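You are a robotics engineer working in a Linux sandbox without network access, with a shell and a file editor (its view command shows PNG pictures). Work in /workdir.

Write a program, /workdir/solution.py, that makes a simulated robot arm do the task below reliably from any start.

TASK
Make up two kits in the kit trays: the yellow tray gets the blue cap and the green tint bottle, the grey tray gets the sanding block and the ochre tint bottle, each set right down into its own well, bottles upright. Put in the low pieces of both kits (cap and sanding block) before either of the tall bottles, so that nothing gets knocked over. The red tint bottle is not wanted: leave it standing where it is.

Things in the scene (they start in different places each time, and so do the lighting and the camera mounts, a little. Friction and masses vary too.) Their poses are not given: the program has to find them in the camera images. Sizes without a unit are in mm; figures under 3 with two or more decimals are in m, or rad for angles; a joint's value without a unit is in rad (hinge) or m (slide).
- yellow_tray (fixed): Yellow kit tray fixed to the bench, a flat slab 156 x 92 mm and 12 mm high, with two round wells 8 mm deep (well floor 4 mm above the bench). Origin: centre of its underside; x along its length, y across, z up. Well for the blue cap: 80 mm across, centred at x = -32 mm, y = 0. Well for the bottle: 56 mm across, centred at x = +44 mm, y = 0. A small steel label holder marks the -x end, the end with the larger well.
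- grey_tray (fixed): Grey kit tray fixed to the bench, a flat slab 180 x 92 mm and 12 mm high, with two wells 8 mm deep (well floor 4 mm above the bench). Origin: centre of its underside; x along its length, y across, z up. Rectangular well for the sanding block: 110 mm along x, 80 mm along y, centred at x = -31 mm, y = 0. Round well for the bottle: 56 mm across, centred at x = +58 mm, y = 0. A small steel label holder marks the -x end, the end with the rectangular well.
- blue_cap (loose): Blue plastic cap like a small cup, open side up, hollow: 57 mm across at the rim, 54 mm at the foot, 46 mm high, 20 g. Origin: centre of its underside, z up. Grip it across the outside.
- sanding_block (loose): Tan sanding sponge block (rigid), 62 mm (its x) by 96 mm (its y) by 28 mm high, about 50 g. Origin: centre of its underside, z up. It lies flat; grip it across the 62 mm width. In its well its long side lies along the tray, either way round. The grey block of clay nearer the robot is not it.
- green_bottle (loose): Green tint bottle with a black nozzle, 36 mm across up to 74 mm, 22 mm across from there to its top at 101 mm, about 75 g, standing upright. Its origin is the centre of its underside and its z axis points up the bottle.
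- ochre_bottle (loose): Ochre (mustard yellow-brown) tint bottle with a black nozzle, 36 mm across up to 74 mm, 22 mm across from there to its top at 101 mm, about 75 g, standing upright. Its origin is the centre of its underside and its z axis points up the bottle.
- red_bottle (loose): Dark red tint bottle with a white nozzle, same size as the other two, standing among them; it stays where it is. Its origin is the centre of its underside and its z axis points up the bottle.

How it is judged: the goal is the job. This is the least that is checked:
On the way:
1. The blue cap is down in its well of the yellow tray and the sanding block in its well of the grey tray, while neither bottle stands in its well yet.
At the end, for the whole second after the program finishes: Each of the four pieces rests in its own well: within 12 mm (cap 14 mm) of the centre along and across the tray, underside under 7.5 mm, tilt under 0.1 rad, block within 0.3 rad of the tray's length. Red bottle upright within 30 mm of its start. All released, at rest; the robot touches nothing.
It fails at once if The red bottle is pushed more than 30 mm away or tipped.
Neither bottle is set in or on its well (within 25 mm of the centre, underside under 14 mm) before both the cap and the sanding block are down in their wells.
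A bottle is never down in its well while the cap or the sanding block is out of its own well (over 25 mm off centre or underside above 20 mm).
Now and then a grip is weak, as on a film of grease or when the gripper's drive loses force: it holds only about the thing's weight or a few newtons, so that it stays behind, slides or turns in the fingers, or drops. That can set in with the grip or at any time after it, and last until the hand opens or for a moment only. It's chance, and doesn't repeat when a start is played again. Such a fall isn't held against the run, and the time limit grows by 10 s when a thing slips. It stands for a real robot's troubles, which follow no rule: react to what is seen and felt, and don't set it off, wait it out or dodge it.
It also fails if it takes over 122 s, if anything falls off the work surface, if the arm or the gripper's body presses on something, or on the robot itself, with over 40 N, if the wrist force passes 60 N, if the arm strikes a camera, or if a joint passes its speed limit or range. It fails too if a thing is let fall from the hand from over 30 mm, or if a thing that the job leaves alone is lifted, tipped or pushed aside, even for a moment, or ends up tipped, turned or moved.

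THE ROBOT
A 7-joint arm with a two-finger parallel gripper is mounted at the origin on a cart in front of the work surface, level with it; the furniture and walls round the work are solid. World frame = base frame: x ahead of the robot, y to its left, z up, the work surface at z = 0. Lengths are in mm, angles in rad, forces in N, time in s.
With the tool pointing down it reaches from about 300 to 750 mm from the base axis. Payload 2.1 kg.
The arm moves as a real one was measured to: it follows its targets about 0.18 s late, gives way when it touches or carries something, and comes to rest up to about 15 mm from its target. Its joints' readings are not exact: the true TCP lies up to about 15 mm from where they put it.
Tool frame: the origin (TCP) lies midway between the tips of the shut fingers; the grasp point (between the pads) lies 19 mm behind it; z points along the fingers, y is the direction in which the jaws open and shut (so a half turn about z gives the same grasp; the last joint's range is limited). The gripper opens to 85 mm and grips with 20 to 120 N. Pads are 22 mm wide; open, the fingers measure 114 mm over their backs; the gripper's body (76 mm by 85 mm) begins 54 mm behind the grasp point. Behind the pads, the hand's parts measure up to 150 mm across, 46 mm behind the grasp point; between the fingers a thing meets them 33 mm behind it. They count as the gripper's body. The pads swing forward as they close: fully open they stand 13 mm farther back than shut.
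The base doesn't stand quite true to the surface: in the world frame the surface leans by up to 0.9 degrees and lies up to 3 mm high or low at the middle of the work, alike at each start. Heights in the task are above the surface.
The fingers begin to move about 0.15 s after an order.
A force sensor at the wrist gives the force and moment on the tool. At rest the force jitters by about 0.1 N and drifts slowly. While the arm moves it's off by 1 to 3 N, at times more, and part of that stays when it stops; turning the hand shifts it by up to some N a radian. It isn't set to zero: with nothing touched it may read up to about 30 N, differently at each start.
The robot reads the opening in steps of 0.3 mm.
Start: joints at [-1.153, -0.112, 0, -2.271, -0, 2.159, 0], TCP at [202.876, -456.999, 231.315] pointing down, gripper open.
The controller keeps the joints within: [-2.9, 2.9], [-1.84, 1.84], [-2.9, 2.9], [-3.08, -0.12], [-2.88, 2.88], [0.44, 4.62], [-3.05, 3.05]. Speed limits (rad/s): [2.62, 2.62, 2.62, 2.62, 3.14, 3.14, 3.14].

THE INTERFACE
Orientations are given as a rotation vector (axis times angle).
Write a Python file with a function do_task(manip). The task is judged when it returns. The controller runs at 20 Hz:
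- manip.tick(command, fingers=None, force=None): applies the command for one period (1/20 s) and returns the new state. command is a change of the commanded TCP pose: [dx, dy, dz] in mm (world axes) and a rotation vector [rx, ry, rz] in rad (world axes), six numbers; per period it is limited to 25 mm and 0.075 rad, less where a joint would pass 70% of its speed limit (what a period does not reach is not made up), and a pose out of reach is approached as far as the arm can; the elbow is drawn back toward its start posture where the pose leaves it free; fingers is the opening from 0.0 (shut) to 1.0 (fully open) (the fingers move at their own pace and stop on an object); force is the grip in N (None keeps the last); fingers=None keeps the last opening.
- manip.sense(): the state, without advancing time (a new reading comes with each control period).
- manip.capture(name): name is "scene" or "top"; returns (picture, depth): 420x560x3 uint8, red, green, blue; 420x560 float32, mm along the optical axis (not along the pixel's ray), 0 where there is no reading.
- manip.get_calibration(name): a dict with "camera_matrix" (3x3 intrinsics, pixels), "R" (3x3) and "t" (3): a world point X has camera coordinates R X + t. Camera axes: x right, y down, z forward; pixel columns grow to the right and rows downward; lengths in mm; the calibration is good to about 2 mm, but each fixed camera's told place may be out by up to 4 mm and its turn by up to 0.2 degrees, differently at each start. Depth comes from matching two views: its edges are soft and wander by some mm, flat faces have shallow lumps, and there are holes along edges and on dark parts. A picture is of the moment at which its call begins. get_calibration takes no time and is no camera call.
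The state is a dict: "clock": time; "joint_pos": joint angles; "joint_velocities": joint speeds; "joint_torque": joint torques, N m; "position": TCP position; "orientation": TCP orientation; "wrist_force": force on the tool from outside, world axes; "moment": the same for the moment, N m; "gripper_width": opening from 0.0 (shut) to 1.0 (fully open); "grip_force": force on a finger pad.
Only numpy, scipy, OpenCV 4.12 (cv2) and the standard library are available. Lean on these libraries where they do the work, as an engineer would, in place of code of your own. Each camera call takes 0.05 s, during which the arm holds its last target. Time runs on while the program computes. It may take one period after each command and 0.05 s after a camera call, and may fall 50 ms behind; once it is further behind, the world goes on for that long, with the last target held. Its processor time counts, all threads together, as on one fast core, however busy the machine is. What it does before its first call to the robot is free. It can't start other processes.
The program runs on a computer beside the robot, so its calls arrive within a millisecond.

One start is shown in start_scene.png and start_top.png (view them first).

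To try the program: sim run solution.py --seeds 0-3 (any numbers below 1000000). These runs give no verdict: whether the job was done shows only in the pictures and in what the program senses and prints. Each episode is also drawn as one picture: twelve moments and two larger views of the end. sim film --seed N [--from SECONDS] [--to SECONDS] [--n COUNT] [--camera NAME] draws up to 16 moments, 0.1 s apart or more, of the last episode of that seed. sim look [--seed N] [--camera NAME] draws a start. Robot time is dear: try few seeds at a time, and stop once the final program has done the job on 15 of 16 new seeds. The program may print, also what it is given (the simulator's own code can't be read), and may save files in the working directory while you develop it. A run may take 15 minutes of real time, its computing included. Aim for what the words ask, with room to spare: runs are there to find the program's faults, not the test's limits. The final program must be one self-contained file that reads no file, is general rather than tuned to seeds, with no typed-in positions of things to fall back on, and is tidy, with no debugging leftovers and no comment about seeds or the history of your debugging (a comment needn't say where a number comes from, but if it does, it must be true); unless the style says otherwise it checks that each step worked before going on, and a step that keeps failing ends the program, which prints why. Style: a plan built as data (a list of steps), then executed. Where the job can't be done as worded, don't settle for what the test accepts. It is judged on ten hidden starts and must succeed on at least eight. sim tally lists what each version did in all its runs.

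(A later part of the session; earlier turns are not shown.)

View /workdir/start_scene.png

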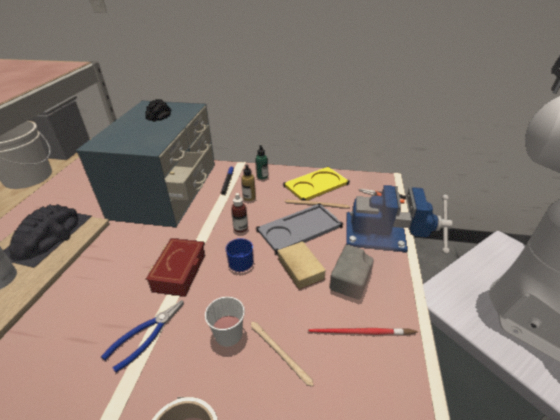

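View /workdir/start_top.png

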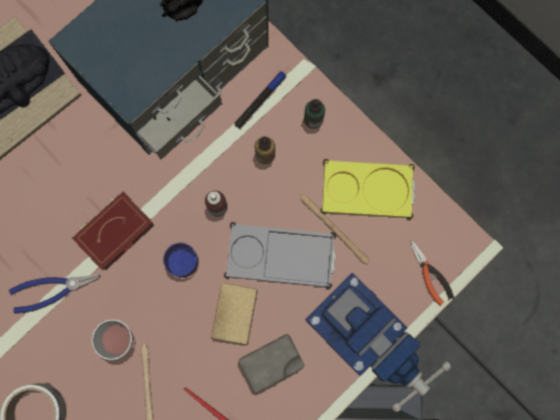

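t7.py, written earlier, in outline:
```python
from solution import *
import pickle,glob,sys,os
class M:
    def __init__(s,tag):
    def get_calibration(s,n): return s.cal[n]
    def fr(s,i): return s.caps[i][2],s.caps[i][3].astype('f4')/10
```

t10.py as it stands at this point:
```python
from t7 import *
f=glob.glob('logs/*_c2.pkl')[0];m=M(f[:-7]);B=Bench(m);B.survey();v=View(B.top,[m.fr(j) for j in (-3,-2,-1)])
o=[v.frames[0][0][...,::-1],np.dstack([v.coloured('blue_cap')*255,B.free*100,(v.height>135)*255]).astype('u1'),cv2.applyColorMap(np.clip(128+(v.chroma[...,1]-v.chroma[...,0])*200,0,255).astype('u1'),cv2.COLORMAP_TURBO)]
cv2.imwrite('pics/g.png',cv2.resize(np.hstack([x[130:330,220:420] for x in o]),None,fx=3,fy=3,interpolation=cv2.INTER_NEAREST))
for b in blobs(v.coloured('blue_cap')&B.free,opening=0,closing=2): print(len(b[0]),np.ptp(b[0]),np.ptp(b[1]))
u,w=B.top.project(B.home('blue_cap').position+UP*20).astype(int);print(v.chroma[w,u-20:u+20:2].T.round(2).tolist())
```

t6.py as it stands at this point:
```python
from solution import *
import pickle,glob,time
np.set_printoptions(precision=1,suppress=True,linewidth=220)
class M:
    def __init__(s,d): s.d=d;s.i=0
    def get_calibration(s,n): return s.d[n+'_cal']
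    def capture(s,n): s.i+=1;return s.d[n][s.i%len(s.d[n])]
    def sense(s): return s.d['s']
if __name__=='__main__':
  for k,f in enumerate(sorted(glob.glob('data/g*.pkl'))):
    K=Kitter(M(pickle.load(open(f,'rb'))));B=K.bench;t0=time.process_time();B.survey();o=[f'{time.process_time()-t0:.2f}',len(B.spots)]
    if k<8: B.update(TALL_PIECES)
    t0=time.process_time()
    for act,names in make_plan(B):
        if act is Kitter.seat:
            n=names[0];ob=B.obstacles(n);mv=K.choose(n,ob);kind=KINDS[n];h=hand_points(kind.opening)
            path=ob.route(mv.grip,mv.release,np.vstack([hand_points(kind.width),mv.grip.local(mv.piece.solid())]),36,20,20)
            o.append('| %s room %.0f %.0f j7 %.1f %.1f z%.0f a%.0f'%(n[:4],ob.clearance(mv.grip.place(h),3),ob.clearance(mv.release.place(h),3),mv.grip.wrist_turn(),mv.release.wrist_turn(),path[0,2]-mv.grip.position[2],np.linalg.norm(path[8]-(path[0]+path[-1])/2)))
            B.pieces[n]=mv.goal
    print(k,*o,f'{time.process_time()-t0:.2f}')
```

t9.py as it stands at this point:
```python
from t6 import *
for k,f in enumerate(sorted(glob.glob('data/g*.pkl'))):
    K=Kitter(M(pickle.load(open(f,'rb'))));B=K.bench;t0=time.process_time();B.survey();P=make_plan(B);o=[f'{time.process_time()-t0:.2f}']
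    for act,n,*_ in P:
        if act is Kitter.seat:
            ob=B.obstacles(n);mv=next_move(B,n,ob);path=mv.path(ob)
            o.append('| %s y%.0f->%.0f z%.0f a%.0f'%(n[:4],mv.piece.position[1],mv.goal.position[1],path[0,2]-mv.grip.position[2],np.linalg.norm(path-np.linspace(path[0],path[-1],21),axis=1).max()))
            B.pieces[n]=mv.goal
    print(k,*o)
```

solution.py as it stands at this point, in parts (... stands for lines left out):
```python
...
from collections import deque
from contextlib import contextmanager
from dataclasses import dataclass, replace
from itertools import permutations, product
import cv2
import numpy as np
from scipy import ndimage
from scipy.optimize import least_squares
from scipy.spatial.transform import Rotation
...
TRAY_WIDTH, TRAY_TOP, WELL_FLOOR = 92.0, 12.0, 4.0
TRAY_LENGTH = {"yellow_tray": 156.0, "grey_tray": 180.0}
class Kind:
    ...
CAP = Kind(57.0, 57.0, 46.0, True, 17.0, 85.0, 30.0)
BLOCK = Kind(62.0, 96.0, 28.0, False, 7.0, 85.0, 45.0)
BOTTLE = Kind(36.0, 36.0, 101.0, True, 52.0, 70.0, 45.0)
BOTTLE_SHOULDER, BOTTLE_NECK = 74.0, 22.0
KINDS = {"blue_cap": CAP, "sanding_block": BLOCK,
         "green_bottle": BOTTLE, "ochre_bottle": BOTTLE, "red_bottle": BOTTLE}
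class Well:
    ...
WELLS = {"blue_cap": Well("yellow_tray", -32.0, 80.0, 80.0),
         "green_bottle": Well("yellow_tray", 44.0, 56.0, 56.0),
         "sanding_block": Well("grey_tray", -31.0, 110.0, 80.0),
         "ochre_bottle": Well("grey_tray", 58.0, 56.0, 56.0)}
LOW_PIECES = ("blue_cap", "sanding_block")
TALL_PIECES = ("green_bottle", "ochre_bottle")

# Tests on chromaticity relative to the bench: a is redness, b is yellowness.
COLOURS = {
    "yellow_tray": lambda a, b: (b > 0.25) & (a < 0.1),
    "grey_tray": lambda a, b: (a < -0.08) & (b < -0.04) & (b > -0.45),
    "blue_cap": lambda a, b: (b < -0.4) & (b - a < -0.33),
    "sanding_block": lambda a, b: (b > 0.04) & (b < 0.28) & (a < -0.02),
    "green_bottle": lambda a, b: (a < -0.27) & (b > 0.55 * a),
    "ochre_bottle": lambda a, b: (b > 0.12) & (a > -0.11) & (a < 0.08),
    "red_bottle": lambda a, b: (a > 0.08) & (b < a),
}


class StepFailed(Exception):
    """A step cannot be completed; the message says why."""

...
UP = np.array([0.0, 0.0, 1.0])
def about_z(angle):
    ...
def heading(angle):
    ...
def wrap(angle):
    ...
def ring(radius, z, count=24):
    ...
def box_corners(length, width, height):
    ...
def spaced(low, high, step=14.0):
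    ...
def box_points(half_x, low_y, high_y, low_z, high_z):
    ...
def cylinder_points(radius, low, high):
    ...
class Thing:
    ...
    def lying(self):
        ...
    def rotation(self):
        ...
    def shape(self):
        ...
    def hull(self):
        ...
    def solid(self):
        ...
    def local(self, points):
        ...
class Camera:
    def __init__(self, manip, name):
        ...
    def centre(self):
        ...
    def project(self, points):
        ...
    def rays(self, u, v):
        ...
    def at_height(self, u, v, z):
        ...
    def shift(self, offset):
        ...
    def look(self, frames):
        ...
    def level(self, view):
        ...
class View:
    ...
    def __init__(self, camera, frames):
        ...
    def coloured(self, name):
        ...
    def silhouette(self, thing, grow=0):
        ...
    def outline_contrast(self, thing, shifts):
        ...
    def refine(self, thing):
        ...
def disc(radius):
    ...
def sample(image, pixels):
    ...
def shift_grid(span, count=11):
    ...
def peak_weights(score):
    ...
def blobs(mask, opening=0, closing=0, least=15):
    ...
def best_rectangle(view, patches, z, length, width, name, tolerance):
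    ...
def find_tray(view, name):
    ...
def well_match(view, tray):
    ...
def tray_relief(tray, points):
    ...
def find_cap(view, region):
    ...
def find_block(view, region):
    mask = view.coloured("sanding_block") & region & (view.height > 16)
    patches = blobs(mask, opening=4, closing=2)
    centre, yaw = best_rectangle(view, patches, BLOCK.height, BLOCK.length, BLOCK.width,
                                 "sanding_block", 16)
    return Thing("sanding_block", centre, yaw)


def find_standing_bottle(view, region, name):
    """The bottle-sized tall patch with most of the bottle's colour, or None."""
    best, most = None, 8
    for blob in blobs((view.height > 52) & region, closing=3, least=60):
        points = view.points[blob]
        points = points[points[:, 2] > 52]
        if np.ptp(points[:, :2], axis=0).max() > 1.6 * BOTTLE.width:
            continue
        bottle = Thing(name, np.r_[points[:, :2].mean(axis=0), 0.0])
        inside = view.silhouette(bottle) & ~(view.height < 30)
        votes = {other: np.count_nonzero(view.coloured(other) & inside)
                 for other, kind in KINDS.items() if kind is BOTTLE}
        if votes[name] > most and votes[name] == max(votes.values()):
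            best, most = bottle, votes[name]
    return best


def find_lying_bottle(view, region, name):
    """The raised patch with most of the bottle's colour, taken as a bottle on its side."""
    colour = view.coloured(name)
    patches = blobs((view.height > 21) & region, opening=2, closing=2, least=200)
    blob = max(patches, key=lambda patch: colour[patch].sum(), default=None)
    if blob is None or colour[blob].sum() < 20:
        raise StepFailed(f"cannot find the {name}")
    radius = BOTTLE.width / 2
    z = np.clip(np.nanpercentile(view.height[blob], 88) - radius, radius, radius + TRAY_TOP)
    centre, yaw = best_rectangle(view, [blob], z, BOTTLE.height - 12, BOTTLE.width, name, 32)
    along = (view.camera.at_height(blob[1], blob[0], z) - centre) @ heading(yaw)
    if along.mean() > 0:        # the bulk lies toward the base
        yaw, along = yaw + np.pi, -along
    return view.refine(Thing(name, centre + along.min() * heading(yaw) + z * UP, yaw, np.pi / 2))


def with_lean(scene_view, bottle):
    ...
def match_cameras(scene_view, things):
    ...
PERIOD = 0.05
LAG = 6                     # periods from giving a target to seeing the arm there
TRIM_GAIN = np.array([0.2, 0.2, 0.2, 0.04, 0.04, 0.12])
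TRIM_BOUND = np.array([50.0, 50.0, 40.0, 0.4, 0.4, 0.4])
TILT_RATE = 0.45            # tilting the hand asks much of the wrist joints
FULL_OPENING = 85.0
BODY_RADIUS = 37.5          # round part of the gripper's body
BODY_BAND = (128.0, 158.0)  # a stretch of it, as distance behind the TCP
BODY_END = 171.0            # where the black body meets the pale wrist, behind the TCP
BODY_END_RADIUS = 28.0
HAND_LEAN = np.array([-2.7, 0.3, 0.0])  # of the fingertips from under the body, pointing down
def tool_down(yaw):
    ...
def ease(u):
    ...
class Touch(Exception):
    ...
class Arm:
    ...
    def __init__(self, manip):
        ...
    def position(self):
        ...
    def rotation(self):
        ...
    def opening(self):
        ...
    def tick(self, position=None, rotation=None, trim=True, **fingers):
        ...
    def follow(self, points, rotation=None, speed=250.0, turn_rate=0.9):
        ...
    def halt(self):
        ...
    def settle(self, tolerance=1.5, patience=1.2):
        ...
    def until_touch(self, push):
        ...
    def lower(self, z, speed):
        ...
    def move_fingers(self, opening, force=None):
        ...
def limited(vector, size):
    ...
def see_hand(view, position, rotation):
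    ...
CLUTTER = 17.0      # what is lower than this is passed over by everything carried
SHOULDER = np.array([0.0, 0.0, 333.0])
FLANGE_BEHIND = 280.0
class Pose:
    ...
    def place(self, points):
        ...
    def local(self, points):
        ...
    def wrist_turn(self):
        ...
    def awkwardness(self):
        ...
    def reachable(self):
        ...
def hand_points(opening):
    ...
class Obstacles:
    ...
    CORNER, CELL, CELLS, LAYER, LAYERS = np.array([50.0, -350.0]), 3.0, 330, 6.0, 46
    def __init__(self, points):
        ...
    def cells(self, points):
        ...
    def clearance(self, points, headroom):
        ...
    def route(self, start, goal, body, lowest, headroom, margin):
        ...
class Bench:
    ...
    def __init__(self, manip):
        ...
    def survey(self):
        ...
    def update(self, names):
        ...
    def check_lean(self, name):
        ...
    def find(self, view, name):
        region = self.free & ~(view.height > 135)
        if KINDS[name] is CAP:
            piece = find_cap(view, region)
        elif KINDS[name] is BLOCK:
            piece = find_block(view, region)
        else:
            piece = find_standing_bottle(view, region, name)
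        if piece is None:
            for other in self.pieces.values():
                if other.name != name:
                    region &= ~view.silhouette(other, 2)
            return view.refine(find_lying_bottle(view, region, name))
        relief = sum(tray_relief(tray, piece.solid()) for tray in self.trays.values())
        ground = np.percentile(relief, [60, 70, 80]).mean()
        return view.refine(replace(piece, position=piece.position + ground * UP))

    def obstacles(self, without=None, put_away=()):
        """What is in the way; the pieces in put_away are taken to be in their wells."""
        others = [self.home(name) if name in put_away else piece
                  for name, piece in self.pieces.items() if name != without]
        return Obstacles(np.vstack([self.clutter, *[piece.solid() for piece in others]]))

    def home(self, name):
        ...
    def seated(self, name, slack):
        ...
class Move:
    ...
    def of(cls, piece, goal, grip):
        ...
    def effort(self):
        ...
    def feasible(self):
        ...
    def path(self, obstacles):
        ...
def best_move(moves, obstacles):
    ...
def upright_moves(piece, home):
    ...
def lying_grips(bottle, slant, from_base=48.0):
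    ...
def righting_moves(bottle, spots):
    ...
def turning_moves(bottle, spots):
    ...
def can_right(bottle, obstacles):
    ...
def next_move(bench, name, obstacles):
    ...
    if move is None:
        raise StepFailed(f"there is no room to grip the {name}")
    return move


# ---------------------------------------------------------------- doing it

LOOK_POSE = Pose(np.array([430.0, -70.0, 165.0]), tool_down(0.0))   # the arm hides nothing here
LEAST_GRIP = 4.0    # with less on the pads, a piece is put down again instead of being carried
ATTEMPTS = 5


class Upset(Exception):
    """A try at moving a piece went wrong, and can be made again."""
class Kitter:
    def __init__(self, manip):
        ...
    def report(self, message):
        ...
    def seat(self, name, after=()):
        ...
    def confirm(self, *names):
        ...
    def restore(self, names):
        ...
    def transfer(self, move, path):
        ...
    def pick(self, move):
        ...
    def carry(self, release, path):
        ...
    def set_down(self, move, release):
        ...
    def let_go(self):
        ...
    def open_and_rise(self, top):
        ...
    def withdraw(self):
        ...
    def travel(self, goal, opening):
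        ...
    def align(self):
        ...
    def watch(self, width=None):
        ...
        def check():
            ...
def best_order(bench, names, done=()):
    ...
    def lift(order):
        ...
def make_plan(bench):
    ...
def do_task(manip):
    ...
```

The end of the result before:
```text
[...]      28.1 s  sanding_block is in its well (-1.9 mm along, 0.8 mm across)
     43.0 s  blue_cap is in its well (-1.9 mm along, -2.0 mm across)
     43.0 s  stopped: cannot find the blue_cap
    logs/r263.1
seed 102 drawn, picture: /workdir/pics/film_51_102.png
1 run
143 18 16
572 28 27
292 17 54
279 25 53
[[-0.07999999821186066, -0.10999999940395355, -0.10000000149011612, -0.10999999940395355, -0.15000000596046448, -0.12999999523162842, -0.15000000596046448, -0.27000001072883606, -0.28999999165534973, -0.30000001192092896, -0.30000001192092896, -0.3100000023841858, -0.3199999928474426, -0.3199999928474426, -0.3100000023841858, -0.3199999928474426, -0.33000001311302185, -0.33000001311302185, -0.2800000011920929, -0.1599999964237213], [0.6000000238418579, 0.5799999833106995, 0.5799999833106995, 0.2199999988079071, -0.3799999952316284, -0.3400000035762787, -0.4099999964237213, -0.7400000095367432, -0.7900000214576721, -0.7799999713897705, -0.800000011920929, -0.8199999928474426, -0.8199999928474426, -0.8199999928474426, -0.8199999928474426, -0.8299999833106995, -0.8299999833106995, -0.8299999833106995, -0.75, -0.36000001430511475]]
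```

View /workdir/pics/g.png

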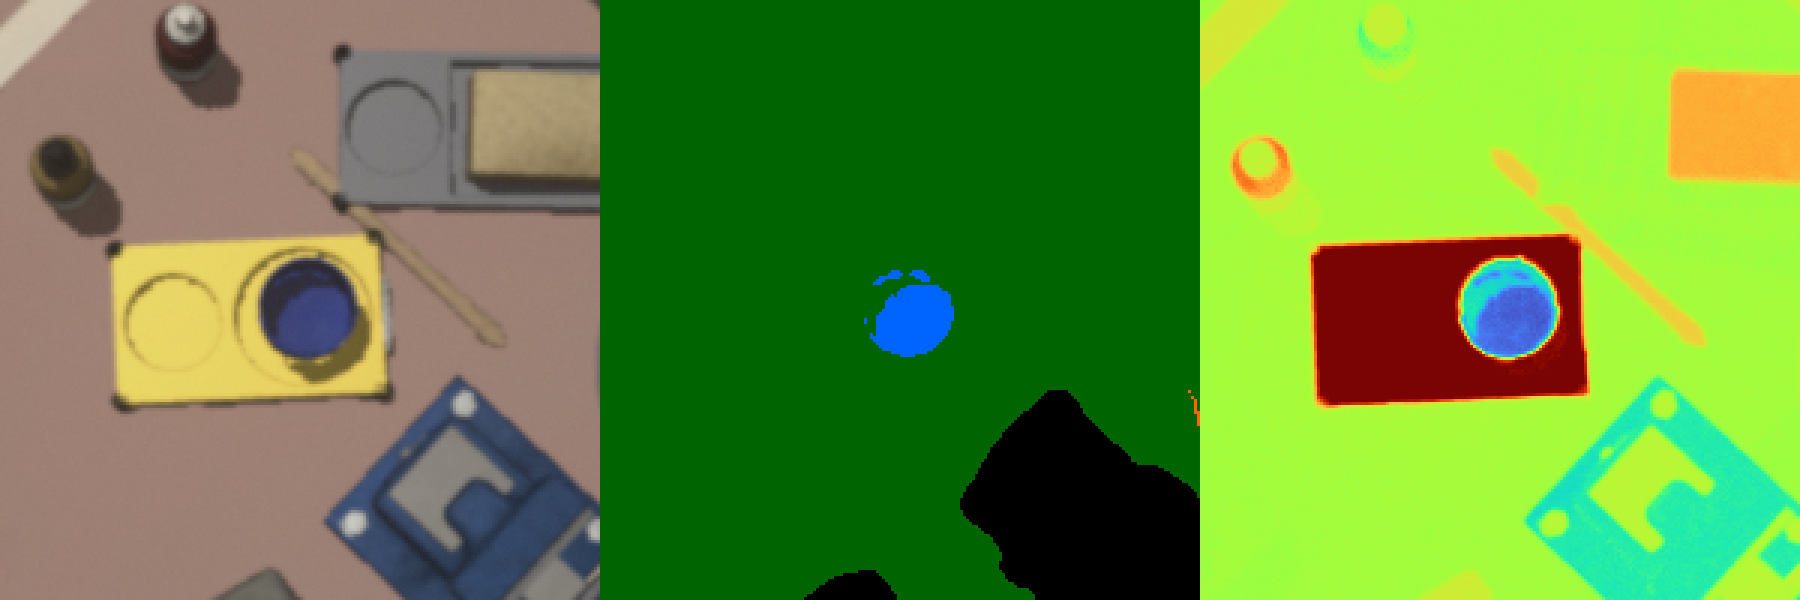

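```bash
cd /workdir; cat > t11.py <<'E'
from t7 import *
fs=[pickle.load(open(f,'rb')) for f in sorted(glob.glob('data/g*.pkl'))]
for k,d in enumerate(fs):
    print(k,*[np.percentile(cv2.blur(np.mean([a[0] for a in d[n]],0),(3,3)).reshape(-1,3),.2,axis=0) for n in('top','scene')],np.mean(d['top'][0][0],(0,1)))
f=glob.glob('logs/*_c2.pkl')[0];m=M(f[:-7])
for j in (0,-1): print(np.percentile(cv2.blur(m.fr(j)[0],(3,3)).reshape(-1,3),.2,axis=0))
im=m.fr(-1)[0];print(im[222:240:3,310:325:3].reshape(-1,3).tolist())
E
python3 t11.py
```

```text
0 [17.1 17.1 16.9] [27.  27.7 28.4] [123.7 107.3  95.5]
1 [14.7 14.6 13.6] [27.9 34.8 31.5] [119.1 102.7  88.7]
2 [16.6 16.5 16.3] [27.  32.8 30.7] [116.2 101.   92.7]
3 [19.5 19.6 18.9] [49.4 50.6 48. ] [119.2 104.   93.3]
4 [8.6 8.4 8. ] [26.4 31.9 29.8] [116.2 102.2  93.3]
5 [11.  11.1 10.7] [42.8 42.7 41.1] [120.9 107.2  98.5]
6 [9.  9.  8.9] [36.4 35.3 35.2] [105.5  92.3  86.3]
7 [8.6 8.4 8.1] [43.3 43.5 41.5] [103.5  91.1  83.7]
8 [14.4 14.4 13.9] [25.7 29.3 28.6] [114.3  99.6  89.9]
9 [18.  17.6 17.3] [48.3 50.4 47.5] [125.2 108.2  96.7]
10 [11.8 11.3 10.6] [48.5 44.9 42.7] [122.  107.6  96.8]
11 [10.1  9.9  9.5] [25.6 31.  30.3] [117.5 103.   93.9]
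12 [10.7 10.6 10.3] [23.2 28.  26.4] [117.5 104.2  96.1]
13 [21.5 21.3 20.4] [25.4 32.  30. ] [117.5 103.5  93.6]
14 [16.6 16.2 15.7] [48.  46.4 46. ] [123.  105.8  94.8]
15 [9.5 9.3 8.9] [24.8 29.9 28.3] [122.3 107.4  98.2]
16 [12.4 12.1 11.1] [28.6 34.3 31.9] [108.   93.3  80.4]
17 [15.2 15.2 14.6] [41.9 40.1 40.9] [113.1  97.5  86.4]
18 [10.3 10.3  9.9] [24.5 29.2 27.6] [120.1 106.2  97. ]
19 [11.9 11.8 11.6] [24.8 30.8 28.6] [112.7  98.6  89. ]
20 [20.7 21.  20.3] [34.5 42.7 40.7] [111.2  98.5  88.6]
21 [9.  9.  8.9] [26.5 32.7 30.8] [112.7  99.9  92.1]
22 [18.  18.6 17.9] [43.8 40.5 38.1] [106.2  90.7  79.5]
23 [11.9 11.6 11.3] [36.5 35.6 36.2] [122.6 106.2  97.7]
[21. 21. 21.]
[21. 21. 21.]
[[84, 78, 73], [51, 48, 70], [51, 50, 73], [50, 48, 69], [49, 47, 62], [49, 45, 55], [50, 47, 61], [49, 46, 59], [49, 47, 60], [50, 50, 73], [51, 49, 60], [51, 49, 60], [50, 49, 67], [51, 52, 86], [62, 69, 121], [52, 49, 59], [50, 46, 58], [58, 62, 107], [61, 68, 120], [60, 68, 123], [50, 46, 57], [54, 54, 84], [61, 67, 118], [62, 69, 122], [61, 68, 123], [52, 48, 59], [60, 65, 111], [61, 68, 119], [62, 68, 120], [62, 69, 122]]
```

```bash
cd /workdir; python3 - <<'E'
exec(open('ed.py').read())
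rep('''lambda a, b: (b < -0.4) & (b - a < -0.33),''','''lambda a, b: (b < -0.25) & (b < np.maximum(1.8 * a, a - 0.33)),''')
save()
E
python3 t10.py | head -8; cat > t12.py <<'E'
from t6 import *
ims=[]
for k,f in enumerate(sorted(glob.glob('data/g*.pkl'))):
    m=M(pickle.load(open(f,'rb')));B=Bench(m);B.survey();v=B.top.look(3);o=[]
    for n in list(KINDS)[2:]:
        ins=v.silhouette(B.pieces[n])&~(v.height<30);a,b=v.chroma[ins].T
        o.append(str([int((v.coloured(x)&ins).sum()) for x in list(KINDS)[2:]])+str(np.array([np.percentile(0.6*b-a,85),np.percentile(b,85),np.percentile(a-.3*b,85)])*100))
    sz=[]
    for b in blobs(v.coloured('blue_cap'),opening=4,closing=2): sz.append((int(np.ptp(b[0])),int(np.ptp(b[1]))))
    print(k,*o,sz)
E
python3 t12.py
```

```text
174 19 17
800 32 31
355 18 56
338 26 54
[[-0.07999999821186066, -0.10999999940395355, -0.10000000149011612, -0.10999999940395355, -0.15000000596046448, -0.12999999523162842, -0.15000000596046448, -0.27000001072883606, -0.28999999165534973, -0.30000001192092896, -0.30000001192092896, -0.3100000023841858, -0.3199999928474426, -0.3199999928474426, -0.3100000023841858, -0.3199999928474426, -0.33000001311302185, -0.33000001311302185, -0.2800000011920929, -0.1599999964237213], [0.6000000238418579, 0.5799999833106995, 0.5799999833106995, 0.2199999988079071, -0.3799999952316284, -0.3400000035762787, -0.4099999964237213, -0.7400000095367432, -0.7900000214576721, -0.7799999713897705, -0.800000011920929, -0.8199999928474426, -0.8199999928474426, -0.8199999928474426, -0.8199999928474426, -0.8299999833106995, -0.8299999833106995, -0.8299999833106995, -0.75, -0.36000001430511475]]
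0 [223, 0, 0][ 59.2  -9.8 -13.5] [1, 247, 0][ 25.8  37.8 -10.1] [0, 0, 173][10.9 26.2 37.1] [(33, 34)]
1 [230, 0, 0][ 61.  -11.2 -13.4] [0, 236, 0][24.9 36.2 -9. ] [0, 0, 170][11.  22.4 34.5] [(34, 33)]
2 [244, 0, 0][ 60.7 -11.3 -12. ] [0, 248, 0][25.8 38.  -8.5] [0, 0, 165][10.7 23.5 33.6] [(33, 34)]
3 [258, 0, 0][ 58.9  -8.5 -12.9] [0, 227, 0][ 24.8  36.  -10.5] [0, 0, 173][10.8 23.8 34.6] [(34, 34)]
4 [214, 0, 0][ 60.8  -8.9 -11.1] [0, 235, 0][24.  39.2 -8. ] [0, 1, 180][12.  28.1 41. ] [(34, 33)]
5 [230, 0, 0][ 62.   -9.8 -12.4] [0, 231, 0][25.7 39.2 -8.6] [0, 0, 169][13.2 28.2 39.6] [(34, 34)]
6 [112, 0, 0][29.3 -4.3 -5.6] [0, 195, 0][18.5 25.9 -4.2] [0, 0, 97][11.6 10.6 11.5] [(32, 33)]
7 [235, 0, 0][ 62.9  -9.3 -12.9] [0, 238, 0][27.3 40.7 -9.2] [0, 0, 186][10.8 29.6 38.6] [(33, 33)]
8 [235, 0, 0][ 58.1  -9.3 -13. ] [1, 238, 0][25.5 37.5 -9.4] [0, 0, 182][10.8 25.6 36.7] [(34, 34)]
9 [219, 0, 0][ 57.2 -11.5 -12.7] [0, 211, 0][21.1 30.4 -6.2] [0, 0, 122][10.5 14.1 15. ] [(33, 33)]
10 [214, 0, 0][ 60.3  -7.5 -10.4] [0, 231, 0][22.9 38.1 -8.2] [0, 0, 210][13.1 27.1 42.5] [(33, 33)]
11 [217, 0, 0][ 61.8  -9.  -12.7] [0, 225, 0][26.3 39.3 -8.2] [0, 0, 170][10.9 27.6 38.1] [(33, 32)]
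12 [218, 0, 0][ 62.3  -9.1 -12.6] [0, 211, 0][26.8 39.8 -9.4] [0, 0, 178][10.8 27.8 38.1] [(33, 33)]
13 [147, 0, 0][33.4 -4.2 -7.1] [0, 264, 0][20.6 29.3 -5.9] [0, 0, 135][10.  10.7 14. ] [(34, 33)]
14 [240, 0, 0][ 59.9 -10.9 -12.8] [0, 231, 0][ 25.2  37.6 -10.6] [0, 0, 171][10.8 24.2 36.1] [(34, 33)]
15 [103, 0, 0][29.1 -2.7 -5.3] [0, 194, 0][18.1 27.5 -4.2] [0, 0, 135][ 9.8  9.  15.1] [(34, 33)]
16 [115, 0, 0][29.5 -2.8 -6.4] [0, 205, 0][18.5 25.2 -6.1] [0, 0, 175][10.7 11.4 16.8] [(33, 33)]
17 [213, 0, 0][ 61.2 -11.9 -13.2] [0, 216, 0][ 25.3  37.  -10.8] [0, 0, 166][11.  23.5 35.4] [(34, 33)]
18 [236, 0, 0][ 62.2  -9.5 -13.4] [0, 224, 0][26.7 38.8 -8.8] [0, 0, 189][11.7 27.8 37.6] [(33, 33)]
19 [208, 0, 0][42.2 -5.8 -8.6] [0, 229, 0][25.8 38.4 -9.2] [0, 0, 127][10.7 10.9 16.2] [(32, 33)]
20 [212, 0, 0][ 56.2 -10.9 -13.1] [0, 222, 0][ 24.   36.4 -10.4] [0, 0, 175][10.1 21.1 32.8] [(32, 33)]
21 [77, 0, 0][26.4 -3.6 -6.7] [0, 168, 0][17.2 24.3 -4.7] [0, 0, 60][10.1 11.6  8.6] [(33, 34)]
22 [242, 0, 0][ 60.2 -12.  -14.7] [1, 224, 0][ 24.8  36.2 -10. ] [0, 0, 191][11.1 23.7 36.2] [(34, 34)]
23 [220, 0, 0][ 62.  -11.2 -13. ] [0, 225, 0][25.6 38.2 -9.5] [0, 0, 169][13.4 26.6 37.6] [(33, 34)]
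```

```bash
cd /workdir; python3 - <<'E'
exec(open('ed.py').read())
rep('''(a < -0.27) & (b > 0.55 * a)''','''(a < -0.22) & (b > 0.55 * a)''')
rep('''(b > 0.12) & (a > -0.11) & (a < 0.08)''','''(b > 0.05) & (a > -0.14) & (a < 0.3 * b)''')
rep('''(a > 0.08) & (b < a)''','''(a > 0.025) & (b < 1.1 * a)''')
rep('''        inside = view.silhouette(bottle) & ~(view.height < 30)
''','''        # Its upper part, and of that the darker half: not the label or a white nozzle.
        inside = view.silhouette(bottle) & ~(view.height < 40)
        inside &= view.brightness <= np.percentile(view.brightness[inside], 70)
''')
rep("of that the darker half: not","of that not the palest:")
s=s.replace("not the palest: the label or a white nozzle.","not the palest, which is label or white nozzle.")
save()
E
cat > t13.py <<'E'
from t7 import *
import t6
def votes(v,t):
    ins=v.silhouette(t)&~(v.height<40);ins&=v.brightness<=np.percentile(v.brightness[ins],70)
    return [int((v.coloured(x)&ins).sum()) for x in list(KINDS)[2:]]
def stress(v,B):
    mask=np.any([v.silhouette(p,-0) for n,p in B.pieces.items() if n!='sanding_block'],0)[...,None]
    fr=[]
    for im,d in v.frames:
        x=im*.45;fr.append((np.where(mask,255*((x/255)**2.2+[.026,.021,.018])**(1/2.2),x).astype('u1'),d))
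    return View(v.camera,fr)
for k,f in enumerate(sorted(glob.glob('data/g*.pkl'))):
    B=Bench(t6.M(pickle.load(open(f,'rb'))));B.survey();v=B.top.look(3);w=stress(v,B);e=[]
    for n in KINDS:
        try: e.append(np.linalg.norm(B.find(w,n).position-B.pieces[n].position))
        except StepFailed: e.append(-1)
    print(k,[votes(v,B.pieces[n]) for n in list(KINDS)[2:]],[votes(w,B.pieces[n]) for n in list(KINDS)[2:]],np.array(e),len(B.spots))
E
python3 t13.py; grep -n "palest" solution.py
```

```text
0 [[157, 0, 0], [2, 132, 0], [0, 1, 170]] [[0, 0, 0], [0, 0, 0], [0, 0, 0]] [-1.  0. -1. -1. -1.] 293
1 [[144, 0, 0], [0, 142, 0], [0, 0, 180]] [[0, 0, 0], [0, 0, 0], [0, 0, 0]] [ 0.7  0.1 -1.  -1.  -1. ] 303
2 [[141, 0, 0], [2, 149, 0], [0, 0, 152]] [[0, 0, 0], [0, 2, 0], [0, 0, 0]] [ 1.2  0.  -1.  -1.  -1. ] 278
3 [[166, 0, 0], [0, 136, 0], [0, 0, 169]] [[0, 0, 0], [0, 0, 0], [0, 0, 0]] [ 1.3  0.  -1.  -1.  -1. ] 300
4 [[138, 0, 0], [0, 139, 0], [0, 0, 191]] [[0, 0, 0], [0, 0, 0], [0, 0, 0]] [ 0.4  0.1 -1.  -1.  -1. ] 259
5 [[155, 0, 0], [0, 144, 0], [0, 0, 167]] [[4, 0, 0], [0, 2, 0], [0, 0, 0]] [ 0.6  0.1 -1.  -1.  -1. ] 302
6 [[84, 0, 0], [0, 107, 0], [0, 3, 111]] [[0, 0, 0], [0, 0, 0], [0, 0, 0]] [ 0.4  0.  -1.  -1.  -1. ] 298
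7 [[166, 0, 0], [4, 141, 0], [0, 0, 182]] [[0, 0, 0], [0, 0, 0], [0, 0, 0]] [ 0.9  0.  -1.  -1.  -1. ] 297
8 [[162, 0, 0], [1, 141, 0], [0, 0, 190]] [[0, 0, 0], [0, 0, 0], [0, 0, 0]] [-1.  0. -1. -1. -1.] 292
9 [[134, 0, 0], [0, 116, 0], [0, 0, 116]] [[0, 0, 0], [0, 0, 0], [0, 0, 0]] [ 0.1  0.1 -1.  -1.  -1. ] 287
10 [[133, 0, 0], [0, 132, 0], [0, 0, 205]] [[0, 0, 0], [0, 0, 0], [0, 0, 0]] [ 0.8  0.1 -1.  -1.  -1. ] 260
11 [[158, 0, 0], [0, 144, 0], [0, 0, 152]] [[0, 0, 0], [0, 0, 0], [0, 0, 0]] [ 1.1  0.1 -1.  -1.  -1. ] 294
12 [[143, 0, 0], [1, 109, 0], [0, 0, 166]] [[0, 0, 0], [0, 0, 0], [0, 0, 0]] [ 0.8  0.  -1.  -1.  -1. ] 289
13 [[98, 0, 0], [0, 154, 0], [0, 0, 174]] [[0, 0, 0], [0, 0, 0], [0, 0, 0]] [ 0.3  0.  -1.  -1.  -1. ] 291
14 [[153, 0, 0], [0, 121, 0], [0, 0, 192]] [[6, 0, 0], [0, 4, 0], [0, 0, 0]] [ 0.2  0.  -1.  -1.  -1. ] 291
15 [[71, 0, 0], [0, 123, 0], [0, 0, 160]] [[0, 0, 0], [0, 0, 0], [0, 0, 0]] [ 0.1  0.  -1.  -1.  -1. ] 302
16 [[94, 0, 0], [0, 148, 0], [0, 0, 192]] [[0, 0, 0], [0, 0, 0], [0, 0, 0]] [ 0.2  0.1 -1.  -1.  -1. ] 316
17 [[121, 0, 0], [0, 112, 0], [0, 0, 152]] [[0, 0, 0], [0, 0, 0], [0, 0, 0]] [ 0.6  0.  -1.  -1.  -1. ] 289
18 [[164, 0, 0], [2, 146, 0], [0, 0, 201]] [[0, 0, 0], [0, 0, 0], [0, 0, 0]] [ 0.9  0.1 -1.  -1.  -1. ] 303
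19 [[134, 0, 0], [0, 144, 0], [0, 0, 147]] [[0, 0, 0], [0, 0, 0], [0, 0, 0]] [ 0.1  0.  -1.  -1.  -1. ] 273
20 [[131, 0, 0], [0, 115, 0], [0, 0, 180]] [[21, 0, 0], [0, 10, 0], [0, 0, 34]] [-1.   0.   0.5  0.6  0.2] 290
21 [[61, 0, 0], [0, 121, 0], [0, 4, 82]] [[0, 0, 0], [0, 0, 0], [0, 0, 0]] [ 0.1  0.1 -1.  -1.  -1. ] 263
22 [[147, 0, 0], [1, 137, 0], [0, 0, 191]] [[0, 0, 0], [0, 0, 0], [0, 0, 0]] [-1.  0. -1. -1. -1.] 287
23 [[135, 0, 0], [1, 127, 0], [0, 0, 170]] [[8, 0, 0], [0, 0, 0], [0, 0, 0]] [ 0.6  0.  -1.  -1.  -1. ] 278
371:        # Its upper part, and of that not the palest, which is label or white nozzle.
```

```bash
cd /workdir; python3 - <<'E'
exec(open('ed.py').read())
between("def find_standing_bottle","def find_lying_bottle",'''def find_standing_bottle(view, region, name):
    """The bottle-sized tall patch of the bottle's colour, or None.

    Shadow and sheen can wash a colour out, so a sole patch of no clear colour also counts.
    """
    matching, unclear = [], []
    for blob in blobs((view.height > 52) & region, closing=3, least=100):
        points = view.points[blob]
        points = points[points[:, 2] > 52]
        if np.ptp(points[:, :2], axis=0).max() > 1.6 * BOTTLE.width:
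            continue
        bottle = Thing(name, np.r_[points[:, :2].mean(axis=0), 0.0])
        inside = view.silhouette(bottle) & ~(view.height < 40)
        inside &= view.brightness <= np.percentile(view.brightness[inside], 70)   # not the label
        votes, colour = max((np.count_nonzero(view.coloured(other) & inside), other)
                            for other, kind in KINDS.items() if kind is BOTTLE)
        if votes < 12:
            unclear.append(bottle)
        elif colour == name:
            matching.append((votes, bottle))
    if matching:
        return max(matching, key=lambda match: match[0])[1]
    return unclear[0] if len(unclear) == 1 else None


''')
between("        else:\n            piece = find_standing_bottle","        relief = sum(",'''        else:
            piece = self.find_bottle(view, region, name)
            if piece.lying:
                return piece
''')
rep('''    def obstacles(self''','''    def find_bottle(self, view, region, name):
        for other in self.pieces.values():
            if other.name != name:
                region = region & ~view.silhouette(other, 2)
        return (find_standing_bottle(view, region, name)
                or view.refine(find_lying_bottle(view, region, name)))

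    def obstacles(self''')
save()
E
python3 t13.py | cut -d']' -f9- ; python3 t10.py >/dev/null; python3 t9.py | cut -c1-110 | head -4; grep -n -A22 "    def find(" solution.py
```

```text
 [-1.   0.   0.3  0.5  0.8] 293
 [0.7 0.1 0.2 0.5 0.5] 303
 [1.2 0.  0.7 0.7 0.5] 278
 [1.3 0.  0.5 0.6 0.2] 300
 [0.4 0.1 0.2 0.8 0.8] 259
 [0.6 0.1 0.2 0.7 0.7] 302
 [0.4 0.  0.1 0.6 0.6] 298
 [0.9 0.  0.1 0.3 0.9] 297
 [-1.   0.   0.4  0.5  0.6] 292
 [0.1 0.1 0.3 0.2 0. ] 287
 [0.8 0.1 0.5 0.8 0.8] 260
 [1.1 0.1 0.1 0.3 0.8] 294
 [0.8 0.  0.1 0.3 1.4] 289
 [0.3 0.  0.1 0.3 0.4] 291
 [0.2 0.  0.3 0.3 0.3] 291
 [0.1 0.  0.2 0.3 0.5] 302
 [0.2 0.1 0.3 0.7 0.2] 316
 [0.6 0.  0.3 0.2 0.4] 289
 [0.9 0.1 0.4 0.8 1. ] 303
 [0.1 0.  0.4 0.2 0.2] 273
 [-1.   0.   0.5  0.6  0.2] 290
 [0.1 0.1 0.1 0.6 0.2] 263
 [-1.   0.   0.4  0.6  0.8] 287
 [0.6 0.  0.2 0.6 0.6] 278
0 1.37 | sand y302->28 z34 a0 | blue y390->186 z34 a12 | gree y322->261 z34 a0 | ochr y248->116 z34 a0
1 1.28 | blue y294->37 z34 a0 | sand y393->171 z34 a0 | gree y245->113 z34 a0 | ochr y152->260 z34 a16
2 1.24 | blue y305->24 z34 a0 | sand y384->178 z34 a0 | gree y161->99 z34 a0 | ochr y236->267 z34 a0
3 1.22 | sand y390->23 z54 a17 | blue y304->186 z34 a0 | gree y240->262 z34 a0 | ochr y326->112 z34 a0
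741:    def find(self, view, name):
742-        region = self.free & ~(view.height > 135)
743-        if KINDS[name] is CAP:
744-            piece = find_cap(view, region)
745-        elif KINDS[name] is BLOCK:
746-            piece = find_block(view, region)
747-        else:
748-            piece = self.find_bottle(view, region, name)
749-            if piece.lying:
750-                return piece
751-        relief = sum(tray_relief(tray, piece.solid()) for tray in self.trays.values())
752-        ground = np.percentile(relief, [60, 70, 80]).mean()
753-        return view.refine(replace(piece, position=piece.position + ground * UP))
754-
755-    def find_bottle(self, view, region, name):
756-        for other in self.pieces.values():
757-            if other.name != name:
758-                region = region & ~view.silhouette(other, 2)
759-        return (find_standing_bottle(view, region, name)
760-                or view.refine(find_lying_bottle(view, region, name)))
761-
762-    def obstacles(self, without=None, put_away=()):
763-        """What is in the way; the pieces in put_away are taken to be in their wells."""
```

```bash
cd /workdir; python3 - <<'E'
exec(open('ed.py').read())
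rep('''        region = self.free & ~(view.height > 135)
''','''        arm = cv2.dilate(np.uint8(view.height > 135), disc(4)) > 0
        region = self.free & ~arm
''')
rep("[430.0, -70.0, 165.0]","[425.0, -95.0, 165.0]")
save()
E
python3 t13.py | cut -d']' -f9- | head -3; sim run solution.py --seeds 100,102,200-205 2>&1 | grep -v -e drawn -e printed: | sed 's/ (forces.*limit)//'
```

```text
 [-1.   0.   0.3  0.5  0.8] 293
 [0.7 0.1 0.2 0.5 0.5] 303
 [1.2 0.  0.7 0.7 0.5] 278
seed 100: ran (49.73 s, 1.53 s of it while the program computed)
  peaks: {'wrist_N': 7.55, 'joint_speed': 0.44}
     18.6 s  sanding_block is in its well (-0.2 mm along, -3.6 mm across)
     32.0 s  blue_cap is in its well (-1.0 mm along, -4.4 mm across)
     32.0 s  confirmed: sanding_block, blue_cap
     48.3 s  stopped: cannot find the green_bottle
seed 102: ran (66.4 s, 1.8 s of it while the program computed)
  peaks: {'wrist_N': 8.72, 'joint_speed': 0.43}
     20.0 s  sanding_block is in its well (-0.7 mm along, 1.7 mm across)
     34.8 s  blue_cap is in its well (-1.8 mm along, -2.1 mm across)
     34.8 s  confirmed: sanding_block, blue_cap
     50.8 s  green_bottle is in its well (-0.9 mm along, -0.2 mm across)
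     64.8 s  ochre_bottle is in its well (0.9 mm along, -2.4 mm across)
     64.8 s  stopped: cannot find the green_bottle
seed 200: ran (64.52 s, 1.62 s of it while the program computed)
  peaks: {'wrist_N': 8.65, 'joint_speed': 0.46}
     20.4 s  sanding_block is in its well (-3.5 mm along, 0.5 mm across)
     33.9 s  blue_cap is in its well (1.1 mm along, -4.3 mm across)
     33.9 s  confirmed: sanding_block, blue_cap
     48.7 s  green_bottle is in its well (2.4 mm along, -1.4 mm across)
     62.9 s  ochre_bottle is in its well (-0.3 mm along, -1.9 mm across)
     62.9 s  confirmed: sanding_block, blue_cap, green_bottle, ochre_bottle
seed 201: ran (63.76 s, 1.61 s of it while the program computed)
  peaks: {'wrist_N': 7.74, 'joint_speed': 0.45}
     19.7 s  sanding_block is in its well (-1.1 mm along, -3.2 mm across)
     33.2 s  blue_cap is in its well (0.4 mm along, -5.0 mm across)
     33.2 s  confirmed: sanding_block, blue_cap
     48.2 s  green_bottle is in its well (1.3 mm along, -1.7 mm across)
     62.2 s  ochre_bottle is in its well (-0.9 mm along, -0.4 mm across)
     62.2 s  confirmed: sanding_block, blue_cap, green_bottle, ochre_bottle
seed 202: ran (64.63 s, 1.68 s of it while the program computed)
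  peaks: {'wrist_N': 7.81, 'joint_speed': 0.46}
     20.9 s  sanding_block is in its well (1.2 mm along, 2.3 mm across)
     34.2 s  blue_cap is in its well (0.8 mm along, -3.4 mm across)
     34.2 s  confirmed: sanding_block, blue_cap
     49.5 s  green_bottle is in its well (1.2 mm along, -1.2 mm across)
     63.0 s  ochre_bottle is in its well (1.7 mm along, -0.2 mm across)
     63.0 s  confirmed: sanding_block, blue_cap, green_bottle, ochre_bottle
seed 203: ran (65.53 s, 1.52 s of it while the program computed)
  peaks: {'wrist_N': 10.14, 'joint_speed': 0.33}
     21.1 s  sanding_block is in its well (1.2 mm along, -1.2 mm across)
     34.2 s  blue_cap is in its well (0.9 mm along, -4.4 mm across)
     34.2 s  confirmed: sanding_block, blue_cap
     49.5 s  green_bottle is in its well (1.1 mm along, 0.0 mm across)
     63.9 s  ochre_bottle is in its well (0.8 mm along, -2.8 mm across)
     63.9 s  confirmed: sanding_block, blue_cap, green_bottle, ochre_bottle
seed 204: ran (66.65 s, 1.65 s of it while the program computed)
  peaks: {'wrist_N': 8.0, 'joint_speed': 0.45}
     21.0 s  sanding_block is in its well (1.1 mm along, 2.5 mm across)
     34.1 s  blue_cap is in its well (1.8 mm along, -3.9 mm across)
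     34.1 s  confirmed: sanding_block, blue_cap
     49.6 s  green_bottle is in its well (2.5 mm along, -1.3 mm across)
     65.0 s  ochre_bottle is in its well (2.3 mm along, -3.1 mm across)
     65.0 s  confirmed: sanding_block, blue_cap, green_bottle, ochre_bottle
seed 205: ran (66.49 s, 1.64 s of it while the program computed)
  peaks: {'wrist_N': 8.52, 'joint_speed': 0.43}
     20.4 s  sanding_block is in its well (0.4 mm along, 3.4 mm across)
     33.9 s  blue_cap is in its well (0.7 mm along, -2.4 mm across)
     33.9 s  confirmed: sanding_block, blue_cap
     50.1 s  green_bottle is in its well (0.8 mm along, -0.3 mm across)
     64.9 s  ochre_bottle is in its well (3.3 mm along, -1.9 mm across)
     64.9 s  confirmed: sanding_block, blue_cap, green_bottle, ochre_bottle
8 run
```

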